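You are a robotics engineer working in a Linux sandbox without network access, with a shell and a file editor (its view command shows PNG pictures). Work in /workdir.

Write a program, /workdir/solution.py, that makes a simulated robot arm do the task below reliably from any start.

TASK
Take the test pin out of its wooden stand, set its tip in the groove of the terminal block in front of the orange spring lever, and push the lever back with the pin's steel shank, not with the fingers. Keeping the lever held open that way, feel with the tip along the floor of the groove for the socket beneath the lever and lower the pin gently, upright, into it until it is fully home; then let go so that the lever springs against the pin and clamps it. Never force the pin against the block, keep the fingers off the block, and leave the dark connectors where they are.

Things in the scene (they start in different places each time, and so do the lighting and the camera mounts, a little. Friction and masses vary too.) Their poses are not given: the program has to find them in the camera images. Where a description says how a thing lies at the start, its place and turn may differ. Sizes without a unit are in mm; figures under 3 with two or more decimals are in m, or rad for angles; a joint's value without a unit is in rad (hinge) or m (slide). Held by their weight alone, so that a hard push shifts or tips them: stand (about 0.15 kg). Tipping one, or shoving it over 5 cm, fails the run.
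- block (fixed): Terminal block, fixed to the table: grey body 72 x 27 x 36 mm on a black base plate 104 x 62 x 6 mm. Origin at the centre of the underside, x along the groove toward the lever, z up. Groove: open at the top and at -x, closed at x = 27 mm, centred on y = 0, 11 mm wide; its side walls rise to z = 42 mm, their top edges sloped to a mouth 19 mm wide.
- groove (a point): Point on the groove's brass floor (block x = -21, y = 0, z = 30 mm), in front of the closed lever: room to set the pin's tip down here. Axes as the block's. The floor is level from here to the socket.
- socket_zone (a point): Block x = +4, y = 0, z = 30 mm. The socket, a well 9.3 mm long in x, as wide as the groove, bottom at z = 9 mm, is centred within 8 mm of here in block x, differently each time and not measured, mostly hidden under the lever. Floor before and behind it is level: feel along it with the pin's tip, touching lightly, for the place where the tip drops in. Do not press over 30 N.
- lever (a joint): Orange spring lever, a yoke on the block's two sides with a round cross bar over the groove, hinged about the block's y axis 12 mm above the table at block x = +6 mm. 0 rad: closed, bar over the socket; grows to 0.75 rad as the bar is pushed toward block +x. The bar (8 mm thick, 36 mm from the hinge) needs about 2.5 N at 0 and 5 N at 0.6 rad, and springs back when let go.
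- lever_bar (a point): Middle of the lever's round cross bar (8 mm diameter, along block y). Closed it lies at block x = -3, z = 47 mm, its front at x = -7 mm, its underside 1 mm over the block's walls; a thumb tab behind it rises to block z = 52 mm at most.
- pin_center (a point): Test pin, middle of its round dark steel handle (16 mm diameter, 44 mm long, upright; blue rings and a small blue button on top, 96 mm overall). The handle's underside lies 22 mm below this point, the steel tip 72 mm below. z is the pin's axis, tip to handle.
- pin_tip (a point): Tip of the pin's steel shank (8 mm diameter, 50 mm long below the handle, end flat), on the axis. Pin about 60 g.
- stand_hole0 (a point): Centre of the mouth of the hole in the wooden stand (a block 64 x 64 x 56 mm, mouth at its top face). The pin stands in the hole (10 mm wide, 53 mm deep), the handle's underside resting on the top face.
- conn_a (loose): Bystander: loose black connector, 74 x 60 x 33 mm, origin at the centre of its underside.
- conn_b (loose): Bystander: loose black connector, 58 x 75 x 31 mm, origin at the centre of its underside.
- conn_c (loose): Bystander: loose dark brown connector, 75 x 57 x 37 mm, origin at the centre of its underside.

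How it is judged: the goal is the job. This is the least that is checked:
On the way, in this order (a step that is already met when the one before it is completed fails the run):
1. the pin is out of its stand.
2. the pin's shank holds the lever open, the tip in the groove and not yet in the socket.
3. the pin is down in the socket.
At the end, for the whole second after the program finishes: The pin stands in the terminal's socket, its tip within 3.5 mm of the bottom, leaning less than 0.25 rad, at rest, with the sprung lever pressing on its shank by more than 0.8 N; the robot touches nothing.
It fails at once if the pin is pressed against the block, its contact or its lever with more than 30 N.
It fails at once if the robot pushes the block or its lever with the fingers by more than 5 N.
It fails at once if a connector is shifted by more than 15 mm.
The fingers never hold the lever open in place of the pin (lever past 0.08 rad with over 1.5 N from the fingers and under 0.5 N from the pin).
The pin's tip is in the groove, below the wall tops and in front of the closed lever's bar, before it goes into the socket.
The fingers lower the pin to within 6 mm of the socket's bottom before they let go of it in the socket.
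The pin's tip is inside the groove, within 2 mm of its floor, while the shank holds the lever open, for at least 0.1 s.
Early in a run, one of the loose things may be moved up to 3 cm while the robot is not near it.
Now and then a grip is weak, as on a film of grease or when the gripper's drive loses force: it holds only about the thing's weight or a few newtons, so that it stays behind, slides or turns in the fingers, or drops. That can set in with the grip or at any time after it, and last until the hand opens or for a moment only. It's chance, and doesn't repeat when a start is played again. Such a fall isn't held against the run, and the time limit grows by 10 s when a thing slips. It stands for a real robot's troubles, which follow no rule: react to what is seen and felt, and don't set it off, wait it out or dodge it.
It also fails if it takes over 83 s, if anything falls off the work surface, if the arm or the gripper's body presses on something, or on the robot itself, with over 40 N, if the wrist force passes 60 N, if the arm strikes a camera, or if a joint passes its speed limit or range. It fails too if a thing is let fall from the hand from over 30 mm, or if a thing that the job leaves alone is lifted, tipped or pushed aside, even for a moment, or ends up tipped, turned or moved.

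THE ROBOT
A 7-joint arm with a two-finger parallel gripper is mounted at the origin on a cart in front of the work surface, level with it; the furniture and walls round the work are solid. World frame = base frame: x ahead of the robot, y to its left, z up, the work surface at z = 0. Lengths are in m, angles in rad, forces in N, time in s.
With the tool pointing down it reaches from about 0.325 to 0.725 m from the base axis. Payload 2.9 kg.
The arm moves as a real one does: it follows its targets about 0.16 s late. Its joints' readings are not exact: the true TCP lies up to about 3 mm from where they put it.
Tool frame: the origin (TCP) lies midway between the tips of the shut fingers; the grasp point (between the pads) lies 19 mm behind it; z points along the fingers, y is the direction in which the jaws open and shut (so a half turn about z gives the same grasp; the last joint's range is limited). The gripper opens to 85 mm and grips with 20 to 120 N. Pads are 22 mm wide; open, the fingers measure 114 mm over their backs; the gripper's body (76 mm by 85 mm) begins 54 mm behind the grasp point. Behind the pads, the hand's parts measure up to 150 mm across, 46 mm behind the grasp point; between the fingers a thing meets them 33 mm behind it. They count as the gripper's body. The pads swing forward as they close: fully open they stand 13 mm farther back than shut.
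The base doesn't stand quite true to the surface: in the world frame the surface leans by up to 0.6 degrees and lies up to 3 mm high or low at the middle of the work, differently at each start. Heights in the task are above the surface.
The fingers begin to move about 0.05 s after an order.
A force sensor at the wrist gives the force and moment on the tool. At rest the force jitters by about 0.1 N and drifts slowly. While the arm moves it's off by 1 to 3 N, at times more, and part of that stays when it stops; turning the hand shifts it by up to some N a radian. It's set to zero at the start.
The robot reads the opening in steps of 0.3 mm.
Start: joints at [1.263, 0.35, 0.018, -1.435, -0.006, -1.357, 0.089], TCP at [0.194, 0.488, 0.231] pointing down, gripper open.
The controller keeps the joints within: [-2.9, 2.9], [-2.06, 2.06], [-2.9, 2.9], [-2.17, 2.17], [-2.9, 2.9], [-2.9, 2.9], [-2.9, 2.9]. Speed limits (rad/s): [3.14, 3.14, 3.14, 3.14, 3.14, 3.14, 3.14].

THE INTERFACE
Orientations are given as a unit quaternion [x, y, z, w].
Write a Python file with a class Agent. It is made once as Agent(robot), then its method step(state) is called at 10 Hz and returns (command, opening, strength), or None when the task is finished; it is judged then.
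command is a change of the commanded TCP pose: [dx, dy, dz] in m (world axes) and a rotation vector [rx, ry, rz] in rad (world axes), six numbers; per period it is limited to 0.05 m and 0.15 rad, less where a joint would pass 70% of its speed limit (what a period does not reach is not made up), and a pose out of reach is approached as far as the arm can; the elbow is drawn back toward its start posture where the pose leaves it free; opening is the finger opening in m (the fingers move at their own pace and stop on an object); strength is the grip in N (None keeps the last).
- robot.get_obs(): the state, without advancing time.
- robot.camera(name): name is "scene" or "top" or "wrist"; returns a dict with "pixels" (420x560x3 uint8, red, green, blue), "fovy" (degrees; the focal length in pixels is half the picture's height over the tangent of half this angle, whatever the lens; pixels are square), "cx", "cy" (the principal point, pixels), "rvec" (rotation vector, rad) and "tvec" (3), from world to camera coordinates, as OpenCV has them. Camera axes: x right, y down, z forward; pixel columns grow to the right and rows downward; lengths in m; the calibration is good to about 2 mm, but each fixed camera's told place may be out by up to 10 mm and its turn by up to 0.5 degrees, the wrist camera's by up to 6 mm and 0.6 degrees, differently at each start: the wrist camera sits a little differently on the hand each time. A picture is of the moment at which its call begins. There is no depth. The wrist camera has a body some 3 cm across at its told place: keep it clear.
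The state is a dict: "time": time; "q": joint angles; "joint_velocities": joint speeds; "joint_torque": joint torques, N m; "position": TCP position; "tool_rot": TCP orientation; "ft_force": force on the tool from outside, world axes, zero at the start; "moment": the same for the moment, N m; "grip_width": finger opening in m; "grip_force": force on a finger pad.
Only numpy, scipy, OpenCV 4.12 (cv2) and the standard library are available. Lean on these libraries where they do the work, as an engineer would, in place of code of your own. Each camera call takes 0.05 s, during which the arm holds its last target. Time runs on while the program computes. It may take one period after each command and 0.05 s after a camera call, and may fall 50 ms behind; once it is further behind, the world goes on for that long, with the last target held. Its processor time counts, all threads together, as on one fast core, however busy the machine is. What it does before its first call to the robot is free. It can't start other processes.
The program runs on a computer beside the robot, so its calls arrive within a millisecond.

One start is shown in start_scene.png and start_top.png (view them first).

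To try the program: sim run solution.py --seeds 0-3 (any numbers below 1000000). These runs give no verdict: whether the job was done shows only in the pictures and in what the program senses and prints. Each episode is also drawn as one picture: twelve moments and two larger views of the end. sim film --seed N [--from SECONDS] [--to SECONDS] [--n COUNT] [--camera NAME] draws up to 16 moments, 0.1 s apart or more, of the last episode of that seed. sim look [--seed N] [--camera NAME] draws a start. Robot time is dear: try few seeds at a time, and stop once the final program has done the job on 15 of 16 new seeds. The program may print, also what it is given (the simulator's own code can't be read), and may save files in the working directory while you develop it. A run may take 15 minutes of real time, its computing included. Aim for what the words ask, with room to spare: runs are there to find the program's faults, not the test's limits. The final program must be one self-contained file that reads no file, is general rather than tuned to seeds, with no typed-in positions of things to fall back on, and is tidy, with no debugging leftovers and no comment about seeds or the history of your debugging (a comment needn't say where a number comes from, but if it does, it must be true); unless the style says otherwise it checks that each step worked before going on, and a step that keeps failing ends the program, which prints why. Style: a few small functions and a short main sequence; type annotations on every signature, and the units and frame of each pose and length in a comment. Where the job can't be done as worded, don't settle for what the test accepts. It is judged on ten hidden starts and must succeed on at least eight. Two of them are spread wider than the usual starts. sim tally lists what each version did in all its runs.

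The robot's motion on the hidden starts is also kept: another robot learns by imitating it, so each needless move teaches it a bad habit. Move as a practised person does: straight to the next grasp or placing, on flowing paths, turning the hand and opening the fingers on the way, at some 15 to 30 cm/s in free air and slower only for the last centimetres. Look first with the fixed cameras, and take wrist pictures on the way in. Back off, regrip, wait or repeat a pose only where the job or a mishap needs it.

View /workdir/start_scene.png

View /workdir/start_top.png

```bash
cd /workdir; ls -la; sim --help; sim run --help; sim look --help; sim film --help; nproc; python3 -c "import cv2,scipy,matplotlib;print(cv2.__version__)"
```

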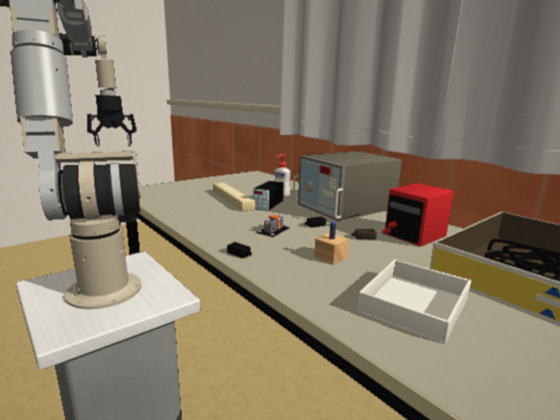

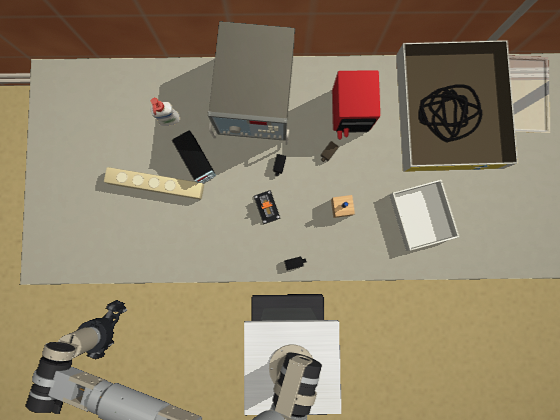

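```text
total 596
drwxr-xr-x  3 agent agent   4096 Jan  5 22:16 .
drwxr-xr-x 23 root  root    4096 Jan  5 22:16 ..
drwxr-xr-x  2 agent agent   4096 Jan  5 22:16 pics
-rw-r--r--  1 agent agent 343852 Jan  1  1970 start_scene.png
-rw-r--r--  1 agent agent 253151 Jan  1  1970 start_top.png
usage: sim [-h] {run,look,film,tally} ...

positional arguments:
  {run,look,film,tally}

options:
  -h, --help            show this help message and exit
usage: sim run [-h] [--seeds SEEDS] [--film] program

positional arguments:
  program

options:
  -h, --help     show this help message and exit
  --seeds SEEDS
  --film
usage: sim look [-h] [--seed SEED] [--camera CAMERA]

options:
  -h, --help       show this help message and exit
  --seed SEED
  --camera CAMERA
usage: sim film [-h] [--seed SEED] [--from START] [--to STOP] [--n N]
                [--camera CAMERA]

options:
  -h, --help       show this help message and exit
  --seed SEED
  --from START
  --to STOP
  --n N
  --camera CAMERA
4
Traceback (most recent call last):
  File "<string>", line 1, in <module>
    import cv2,scipy,matplotlib;print(cv2.__version__)
    ^^^^^^^^^^^^^^^^^^^^^^^^^^^
ModuleNotFoundError: No module named 'matplotlib'
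```

```bash
cd /workdir; for s in 0 1 2 3 4 5 6 7; do sim look --seed $s --camera top; done; sim look --seed 0 --camera wrist; sim look --seed 1 --camera scene; ls pics; python3 -c "import cv2,scipy;print(cv2.__version__, scipy.__version__)"; sim tally
```

```text
picture: /workdir/pics/look_1.png
picture: /workdir/pics/look_2.png
picture: /workdir/pics/look_3.png
picture: /workdir/pics/look_4.png
picture: /workdir/pics/look_5.png
picture: /workdir/pics/look_6.png
picture: /workdir/pics/look_7.png
picture: /workdir/pics/look_8.png
picture: /workdir/pics/look_9.png
picture: /workdir/pics/look_10.png
look_1.png
look_10.png
look_2.png
look_3.png
look_4.png
look_5.png
look_6.png
look_7.png
look_8.png
look_9.png
4.12.0 1.16.1
no runs yet
```

```bash
cd /workdir; python3 -c "
import cv2,numpy as np
im=[cv2.imread(f'pics/look_{i}.png') for i in range(1,11)]
print([i.shape for i in im])
cv2.imwrite('m.png',np.vstack([np.hstack(im[0:3]),np.hstack(im[3:6]),np.hstack(im[6:9])]))"
```

View /workdir/m.png

```text
[(420, 560, 3), (420, 560, 3), (420, 560, 3), (420, 560, 3), (420, 560, 3), (420, 560, 3), (420, 560, 3), (420, 560, 3), (420, 560, 3), (420, 560, 3)]
```

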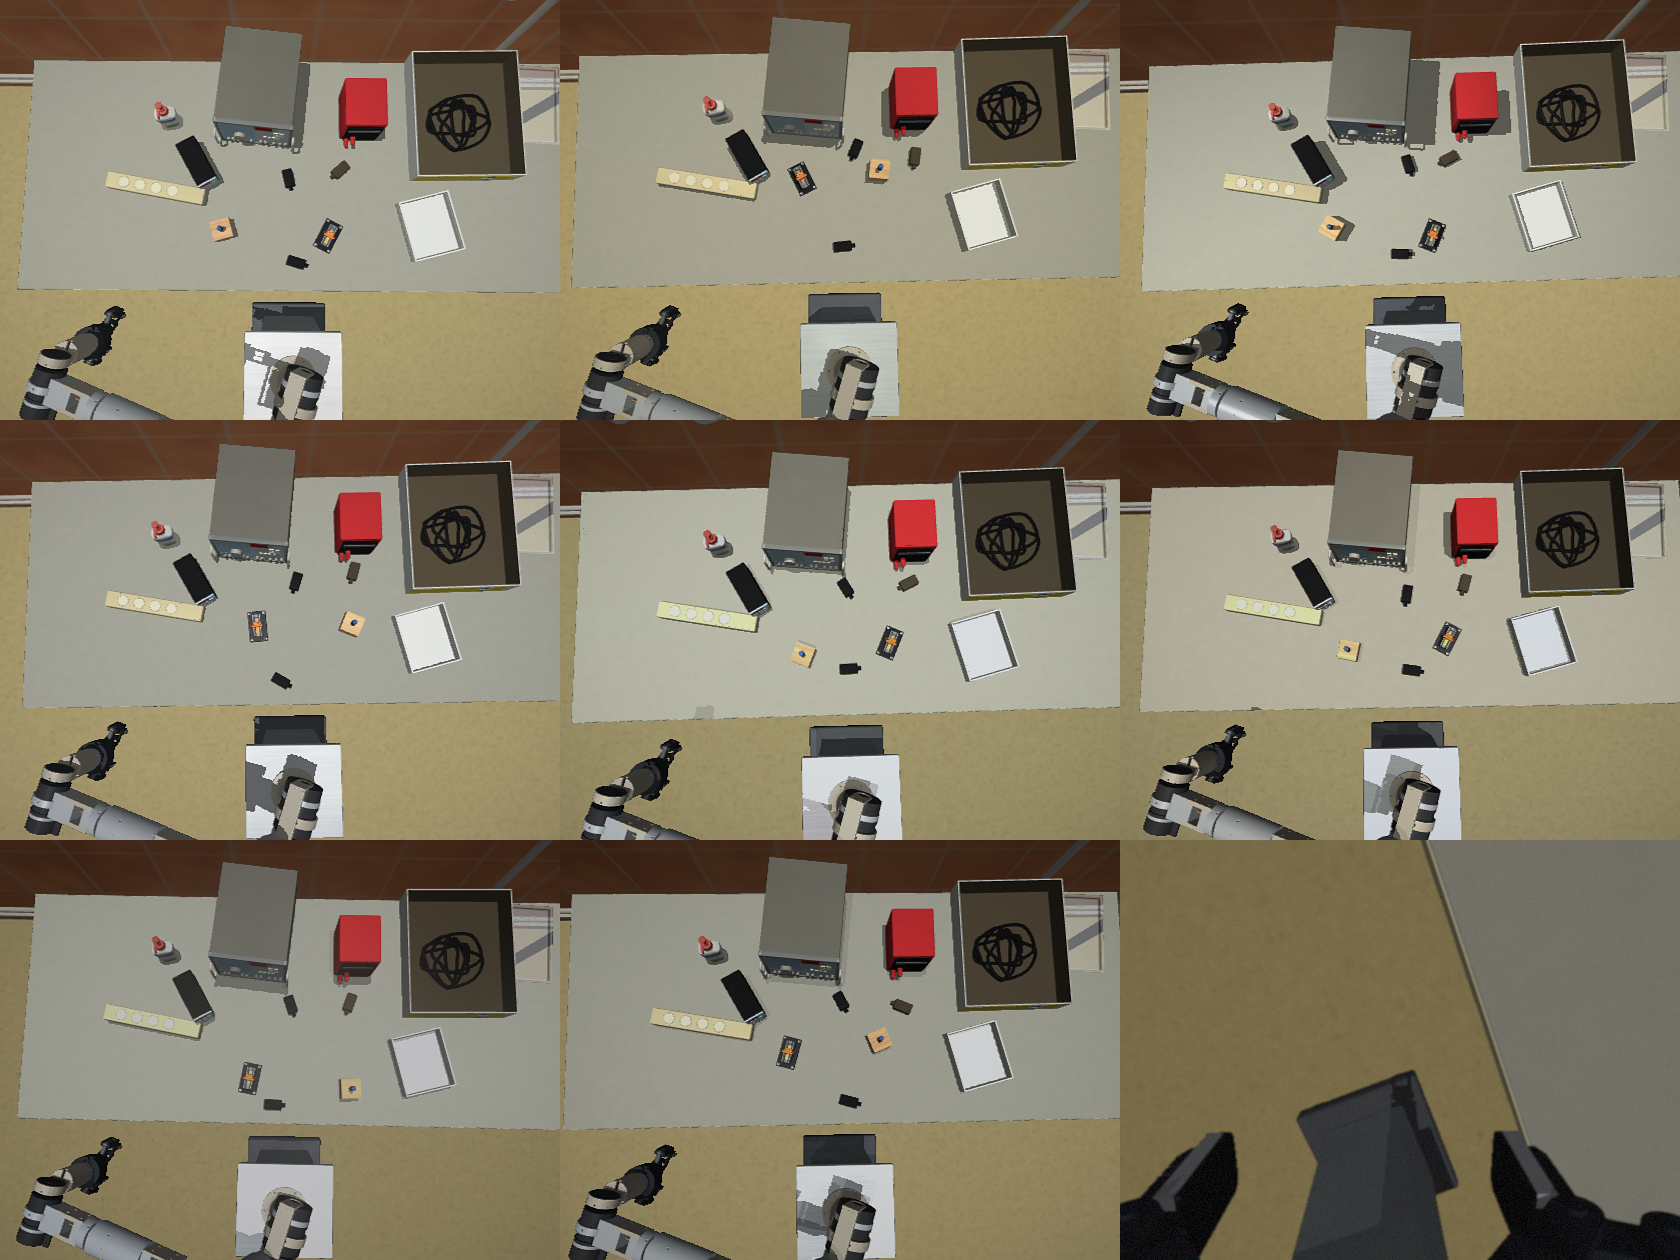

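```bash
cd /workdir; mkdir -p data; cat > probe0.py <<'E'
import numpy as np, pickle, os, time
from scipy.spatial.transform import Rotation as R
class Agent:
    def __init__(s, robot): s.r=robot
    def step(s, st):
        d={n:s.r.camera(n) for n in ("top","scene","wrist")}
        d['st']=st
        k=len([f for f in os.listdir('data') if f.startswith('start')])
        import hashlib
        h=hashlib.md5(d['top']['pixels'].tobytes()).hexdigest()[:5]
        pickle.dump(d,open(f'data/start_{h}.pkl','wb'))
        print(h)
        np.set_printoptions(precision=4,suppress=True)
        print(st)
        for n in ("top","scene","wrist"):
            c=d[n];Rm=R.from_rotvec(c['rvec']).as_matrix();p=-Rm.T@np.array(c['tvec'])
            print(n,{k:v for k,v in c.items() if k!='pixels'},p)
        T=R.from_quat(st['tool_rot']).as_matrix()
        print(T);print(T.T@(p-st['position']));print(T.T@Rm.T)
        return None
E
sim run probe0.py --seeds 0-7; ls data pics
```

```text
seed 0: ran (1.45 s)
  peaks (forces smoothed over 0.04 s; joint_speed as a share of its limit): {'wrist_N': 0.01, 'joint_speed': 0.0}
  printed:
    34ef4
    {'time': 0.0, 'q': array([ 1.2603,  0.3498,  0.0223, -1.4347, -0.0062, -1.3557,  0.0907]), 'joint_velocities': array([-0.0009, -0.0012, -0.0003,  0.001 , -0.0002,  0.0011,  0.0006]), 'joint_torque': array([ -0.0453, -35.2439,  -1.5237,  17.2298,  -2.0921,  -0.04  ,
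             0.015 ]), 'position': array([0.1937, 0.4887, 0.231 ]), 'tool_rot': array([ 0.8276,  0.5613,  0.    , -0.0011]), 'ft_force': array([0., 0., 0.]), 'moment': array([-0.0035, -0.0023, -0.0052]), 'grip_force': 0.0, 'grip_width': 0.085536}
    top {'fovy': 54.11343898927069, 'cx': 279.7276704363842, 'cy': 212.4411106799023, 'rvec': array([ 2.1656, -2.1665,  0.1084]), 'tvec': array([0.0461, 0.5458, 1.3376])} [0.4039 0.0404 1.3873]
    scene {'fovy': 59.07542581535003, 'cx': 277.3427463078824, 'cy': 213.1647695730753, 'rvec': array([ 1.7674, -0.6737,  0.4467]), 'tvec': array([-0.3827,  0.1916,  0.808 ])} [-0.1574 -0.8047  0.4046]
    wrist {'fovy': 52.30808666406668, 'cx': 268.81766303220195, 'cy': 208.30385202059685, 'rvec': array([-2.8115,  0.5386,  0.0788]), 'tvec': array([-0.0095,  0.4678,  0.5253])} [0.2297 0.55   0.3736]
    [[ 0.37    0.929  -0.0011]
     [ 0.929  -0.37    0.0018]
     [ 0.0013 -0.0017 -1.    ]]
    [ 0.0705  0.0105 -0.1425]
    [[ 0.0002 -0.9598 -0.2807]
     [ 1.      0.0001  0.0004]
     [-0.0004 -0.2807  0.9598]]
seed 1: ran (1.45 s)
  peaks (forces smoothed over 0.04 s; joint_speed as a share of its limit): {'wrist_N': 0.21, 'joint_speed': 0.0}
  printed:
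    5db34
    {'time': 0.0, 'q': array([ 1.2671,  0.3498,  0.0224, -1.4413, -0.0011, -1.3562,  0.0906]), 'joint_velocities': array([-0.0018, -0.0013, -0.0004,  0.0007, -0.0006,  0.0003,  0.0003]), 'joint_torque': array([ -0.5927, -34.8782,  -1.2079,  12.2914,  -1.1218,  -0.0026,
             0.0147]), 'position': array([0.188 , 0.4878, 0.2283]), 'tool_rot': array([ 0.8259,  0.5637, -0.0043, -0.0007]), 'ft_force': array([0., 0., 0.]), 'moment': array([ 0.0052, -0.0118,  0.0035]), 'grip_force': 0.0, 'grip_width': 0.085536}
    top {'fovy': 54.11343898927069, 'cx': 279.7276704363842, 'cy': 212.4411106799023, 'rvec': array([ 2.1659, -2.2074,  0.0826]), 'tvec': array([0.0432, 0.5068, 1.345 ])} [0.4099 0.0397 1.3777]
    scene {'fovy': 59.07542581535003, 'cx': 277.3427463078824, 'cy': 213.1647695730753, 'rvec': array([ 1.7889, -0.6586,  0.4678]), 'tvec': array([-0.3947,  0.1869,  0.7806])} [-0.1362 -0.7826  0.4111]
    wrist {'fovy': 52.30808666406668, 'cx': 268.81766303220195, 'cy': 208.30385202059685, 'rvec': array([-2.8063,  0.5281,  0.0855]), 'tvec': array([-0.0067,  0.463 ,  0.5251])} [0.2246 0.5501 0.3703]
    [[ 0.3643  0.9312 -0.0079]
     [ 0.9312 -0.3644 -0.0036]
     [-0.0062 -0.006  -1.    ]]
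    [ 0.0704  0.0106 -0.1425]
    [[ 0.0001 -0.9598 -0.2808]
     [ 1.      0.      0.0003]
     [-0.0003 -0.2808  0.9598]]
seed 2: ran (1.45 s)
  peaks (forces smoothed over 0.04 s; joint_speed as a share of its limit): {'wrist_N': 0.01, 'joint_speed': 0.0}
  printed:
    50aec
    {'time': 0.0, 'q': array([ 1.2598,  0.3498,  0.0222, -1.4413, -0.0062, -1.3557,  0.0905]), 'joint_velocities': array([ 0.0004, -0.0006,  0.0006, -0.0007, -0.0006,  0.0001,  0.0001]), 'joint_torque': array([ -0.3449, -35.2699,  -1.5268,  12.3225,  -2.0839,  -0.0764,
            -0.0026]), 'position': array([0.1932, 0.4862, 0.2285]), 'tool_rot': array([ 0.8277,  0.5611, -0.0025,  0.001 ]), 'ft_force': array([0., 0., 0.]), 'moment': array([ 0.0013,  0.0068, -0.0037]), 'grip_force': 0.0, 'grip_width': 0.085536}
    top {'fovy': 54.11343898927069, 'cx': 279.7276704363842, 'cy': 212.4411106799023, 'rvec': array([ 2.1285, -2.1947,  0.0998]), 'tvec': array([0.0508, 0.5297, 1.3609])} [0.3858 0.0197 1.4093]
    scene {'fovy': 59.07542581535003, 'cx': 277.3427463078824, 'cy': 213.1647695730753, 'rvec': array([ 1.7868, -0.6478,  0.4751]), 'tvec': array([-0.3871,  0.171 ,  0.8089])} [-0.1642 -0.8023  0.4035]
    wrist {'fovy': 52.30808666406668, 'cx': 268.81766303220195, 'cy': 208.30385202059685, 'rvec': array([-2.8047,  0.5381,  0.0797]), 'tvec': array([-0.0099,  0.4635,  0.5251])} [0.2295 0.5483 0.3706]
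    [[ 0.3703  0.9289 -0.003 ]
     [ 0.9289 -0.3703 -0.0045]
     [-0.0053 -0.0011 -1.    ]]
    [ 0.0704  0.0106 -0.1425]
    [[ 0.0001 -0.9598 -0.2809]
     [ 1.      0.      0.0004]
     [-0.0004 -0.2809  0.9598]]
seed 3: ran (1.45 s)
  peaks (forces smoothed over 0.04 s; joint_speed as a share of its limit): {'wrist_N': 0.35, 'joint_speed': 0.01}
  printed:
    ea04c
    {'time': 0.0, 'q': array([ 1.2587,  0.3498,  0.0222, -1.4414, -0.0059, -1.3556,  0.0904]), 'joint_velocities': array([-0.0029, -0.0002, -0.0016, -0.0006,  0.0008, -0.0009,  0.0004]), 'joint_torque': array([ -0.0838, -35.2607,  -1.0253,  12.3444,  -2.1666,  -0.0396,
             0.0181]), 'position': array([0.1936, 0.486 , 0.2285]), 'tool_rot': array([ 0.828 ,  0.5607, -0.0025,  0.0009]), 'ft_force': array([0., 0., 0.]), 'moment': array([-0.0034, -0.0048, -0.0073]), 'grip_force': 0.0, 'grip_width': 0.085536}
    top {'fovy': 54.11343898927069, 'cx': 279.7276704363842, 'cy': 212.4411106799023, 'rvec': array([ 2.156 , -2.1832,  0.1016]), 'tvec': array([0.0363, 0.5231, 1.356 ])} [0.3891 0.0253 1.4006]
    scene {'fovy': 59.07542581535003, 'cx': 277.3427463078824, 'cy': 213.1647695730753, 'rvec': array([ 1.7979, -0.602 ,  0.4913]), 'tvec': array([-0.38  ,  0.1664,  0.798 ])} [-0.1567 -0.7881  0.4041]
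    wrist {'fovy': 52.30808666406668, 'cx': 268.81766303220195, 'cy': 208.30385202059685, 'rvec': array([-2.8047,  0.5392,  0.0802]), 'tvec': array([-0.0098,  0.4636,  0.525 ])} [0.2299 0.5481 0.3706]
    [[ 0.3712  0.9285 -0.0032]
     [ 0.9285 -0.3713 -0.0043]
     [-0.0052 -0.0014 -1.    ]]
    [ 0.0704  0.0104 -0.1425]
    [[ 0.0003 -0.9598 -0.2808]
     [ 1.      0.0002  0.0004]
     [-0.0003 -0.2808  0.9598]]
seed 4: ran (1.45 s)
  peaks (forces smoothed over 0.04 s; joint_speed as a share of its limit): {'wrist_N': 0.98, 'joint_speed': 0.0}
  printed:
    9f4ed
    {'time': 0.0, 'q': array([ 1.2671,  0.3549,  0.0223, -1.4414, -0.0011, -1.3562,  0.0907]), 'joint_velocities': array([-0.0012, -0.0022, -0.0016,  0.0008, -0.0013,  0.0002,  0.0001]), 'joint_torque': array([ -0.5189, -23.106 ,  -1.5672,  12.2878,  -1.1348,   0.0346,
            -0.0065]), 'position': array([0.188 , 0.4878, 0.2256]), 'tool_rot': array([ 0.826 ,  0.5636, -0.0063,  0.0009]), 'ft_force': array([0., 0., 0.]), 'moment': array([ 0.0136, -0.0098,  0.0146]), 'grip_force': 0.0, 'grip_width': 0.085536}
    top {'fovy': 54.11343898927069, 'cx': 279.7276704363842, 'cy': 212.4411106799023, 'rvec': array([ 2.1353, -2.2116,  0.1186]), 'tvec': array([0.0443, 0.5442, 1.3277])} [0.4096 0.039  1.3754]
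    scene {'fovy': 59.07542581535003, 'cx': 277.3427463078824, 'cy': 213.1647695730753, 'rvec': array([ 1.8212, -0.6639,  0.4687]), 'tvec': array([-0.3889,  0.1852,  0.7942])} [-0.144  -0.7765  0.4389]
    wrist {'fovy': 52.30808666406668, 'cx': 268.81766303220195, 'cy': 208.30385202059685, 'rvec': array([-2.8012,  0.5276,  0.0863]), 'tvec': array([-0.0067,  0.4618,  0.5248])} [0.2249 0.5507 0.3672]
    [[ 0.3645  0.9311 -0.0095]
     [ 0.9311 -0.3646 -0.0085]
     [-0.0114 -0.0057 -0.9999]]
    [ 0.0704  0.0106 -0.1425]
    [[ 0.0001 -0.9598 -0.2808]
     [ 1.     -0.      0.0004]
     [-0.0003 -0.2808  0.9598]]
seed 5: ran (1.45 s)
  peaks (forces smoothed over 0.04 s; joint_speed as a share of its limit): {'wrist_N': 0.02, 'joint_speed': 0.0}
  printed:
    0402d
    {'time': 0.0, 'q': array([ 1.2604,  0.3547,  0.0223, -1.4348, -0.0011, -1.3557,  0.0907]), 'joint_velocities': array([-0.0008, -0.0008, -0.0001,  0.0006,  0.0002, -0.0012, -0.0005]), 'joint_torque': array([ -0.0449, -23.5663,  -1.1609,  17.1657,  -1.1602,  -0.1071,
             0.0216]), 'position': array([0.1921, 0.4892, 0.2282]), 'tool_rot': array([ 0.8279,  0.5609, -0.0035, -0.0015]), 'ft_force': array([0., 0., 0.]), 'moment': array([-0.0011,  0.0031,  0.0049]), 'grip_force': 0.0, 'grip_width': 0.085536}
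    top {'fovy': 54.11343898927069, 'cx': 279.7276704363842, 'cy': 212.4411106799023, 'rvec': array([ 2.1359, -2.1853,  0.116 ]), 'tvec': array([0.042 , 0.5321, 1.3505])} [0.3774 0.024  1.402 ]
    scene {'fovy': 59.07542581535003, 'cx': 277.3427463078824, 'cy': 213.1647695730753, 'rvec': array([ 1.7557, -0.6651,  0.4744]), 'tvec': array([-0.385 ,  0.2008,  0.7707])} [-0.1486 -0.7757  0.3984]
    wrist {'fovy': 52.30808666406668, 'cx': 268.81766303220195, 'cy': 208.30385202059685, 'rvec': array([-2.8068,  0.5383,  0.0869]), 'tvec': array([-0.0062,  0.4665,  0.5249])} [0.2291 0.5509 0.3703]
    [[ 0.3708  0.9287 -0.0074]
     [ 0.9287 -0.3708 -0.0014]
     [-0.0041 -0.0063 -1.    ]]
    [ 0.0705  0.0106 -0.1425]
    [[ 0.0001 -0.9598 -0.2808]
     [ 1.      0.      0.0003]
     [-0.0003 -0.2808  0.9598]]
seed 6: ran (1.45 s)
  peaks (forces smoothed over 0.04 s; joint_speed as a share of its limit): {'wrist_N': 0.83, 'joint_speed': 0.01}
  printed:
    575b3
    {'time': 0.0, 'q': array([ 1.267 ,  0.3548,  0.0223, -1.4414, -0.0057, -1.3564,  0.0908]), 'joint_velocities': array([-0.0019, -0.0018, -0.0013,  0.0018, -0.001 ,  0.0002,  0.    ]), 'joint_torque': array([ -0.1864, -23.1477,  -1.5937,  12.2695,  -2.3863,  -0.0245,
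             0.0034]), 'position': array([0.1894, 0.4873, 0.2259]), 'tool_rot': array([ 0.8258,  0.564 , -0.0049,  0.0027]), 'ft_force': array([0., 0., 0.]), 'moment': array([0.006 , 0.0022, 0.0028]), 'grip_force': 0.0, 'grip_width': 0.085536}
    top {'fovy': 54.11343898927069, 'cx': 279.7276704363842, 'cy': 212.4411106799023, 'rvec': array([ 2.1997, -2.1448,  0.0971]), 'tvec': array([0.0089, 0.5223, 1.3676])} [0.3932 0.0159 1.41  ]
    scene {'fovy': 59.07542581535003, 'cx': 277.3427463078824, 'cy': 213.1647695730753, 'rvec': array([ 1.7871, -0.6699,  0.4534]), 'tvec': array([-0.3818,  0.2167,  0.7826])} [-0.1357 -0.7719  0.437 ]
    wrist {'fovy': 52.30808666406668, 'cx': 268.81766303220195, 'cy': 208.30385202059685, 'rvec': array([-2.8008,  0.5271,  0.0788]), 'tvec': array([-0.0101,  0.4619,  0.525 ])} [0.2257 0.5505 0.3676]
    [[ 0.3638  0.9314 -0.0051]
     [ 0.9314 -0.3639 -0.0099]
     [-0.0111 -0.0011 -0.9999]]
    [ 0.0705  0.0106 -0.1425]
    [[ 0.0003 -0.9598 -0.2808]
     [ 1.      0.      0.001 ]
     [-0.001  -0.2808  0.9598]]
seed 7: ran (1.45 s)
  peaks (forces smoothed over 0.04 s; joint_speed as a share of its limit): {'wrist_N': 0.95, 'joint_speed': 0.0}
  printed:
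    c71a5
    {'time': 0.0, 'q': array([ 1.2588,  0.3549,  0.0223, -1.4416, -0.001 , -1.3561,  0.0905]), 'joint_velocities': array([-0.0004, -0.0016,  0.0001,  0.0005, -0.0006,  0.0005, -0.0003]), 'joint_torque': array([ -0.2347, -23.4226,  -1.1299,  12.3673,  -1.16  ,  -0.0873,
             0.0162]), 'position': array([0.192 , 0.4862, 0.2255]), 'tool_rot': array([ 0.8283,  0.5603, -0.0064,  0.0008]), 'ft_force': array([0., 0., 0.]), 'moment': array([-0.0073,  0.0049,  0.0132]), 'grip_force': 0.0, 'grip_width': 0.085536}
    top {'fovy': 54.11343898927069, 'cx': 279.7276704363842, 'cy': 212.4411106799023, 'rvec': array([ 2.1669, -2.1958,  0.1239]), 'tvec': array([0.0156, 0.5208, 1.3325])} [0.3924 0.0346 1.3755]
    scene {'fovy': 59.07542581535003, 'cx': 277.3427463078824, 'cy': 213.1647695730753, 'rvec': array([ 1.742 , -0.6753,  0.4879]), 'tvec': array([-0.3897,  0.1961,  0.7919])} [-0.1744 -0.7957  0.3923]
    wrist {'fovy': 52.30808666406668, 'cx': 268.81766303220195, 'cy': 208.30385202059685, 'rvec': array([-2.7992,  0.5388,  0.0881]), 'tvec': array([-0.0067,  0.4618,  0.5247])} [0.2294 0.5489 0.3672]
    [[ 0.372   0.9282 -0.0096]
     [ 0.9281 -0.3721 -0.0085]
     [-0.0115 -0.0058 -0.9999]]
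    [ 0.0705  0.0105 -0.1425]
    [[ 0.0002 -0.9598 -0.2807]
     [ 1.      0.0001  0.0004]
     [-0.0003 -0.2807  0.9598]]
8 run
data:
start_0402d.pkl
start_34ef4.pkl
start_50aec.pkl
start_575b3.pkl
start_5db34.pkl
start_9f4ed.pkl
start_c71a5.pkl
start_ea04c.pkl

pics:
look_1.png
look_10.png
look_2.png
look_3.png
look_4.png
look_5.png
look_6.png
look_7.png
look_8.png
look_9.png
```

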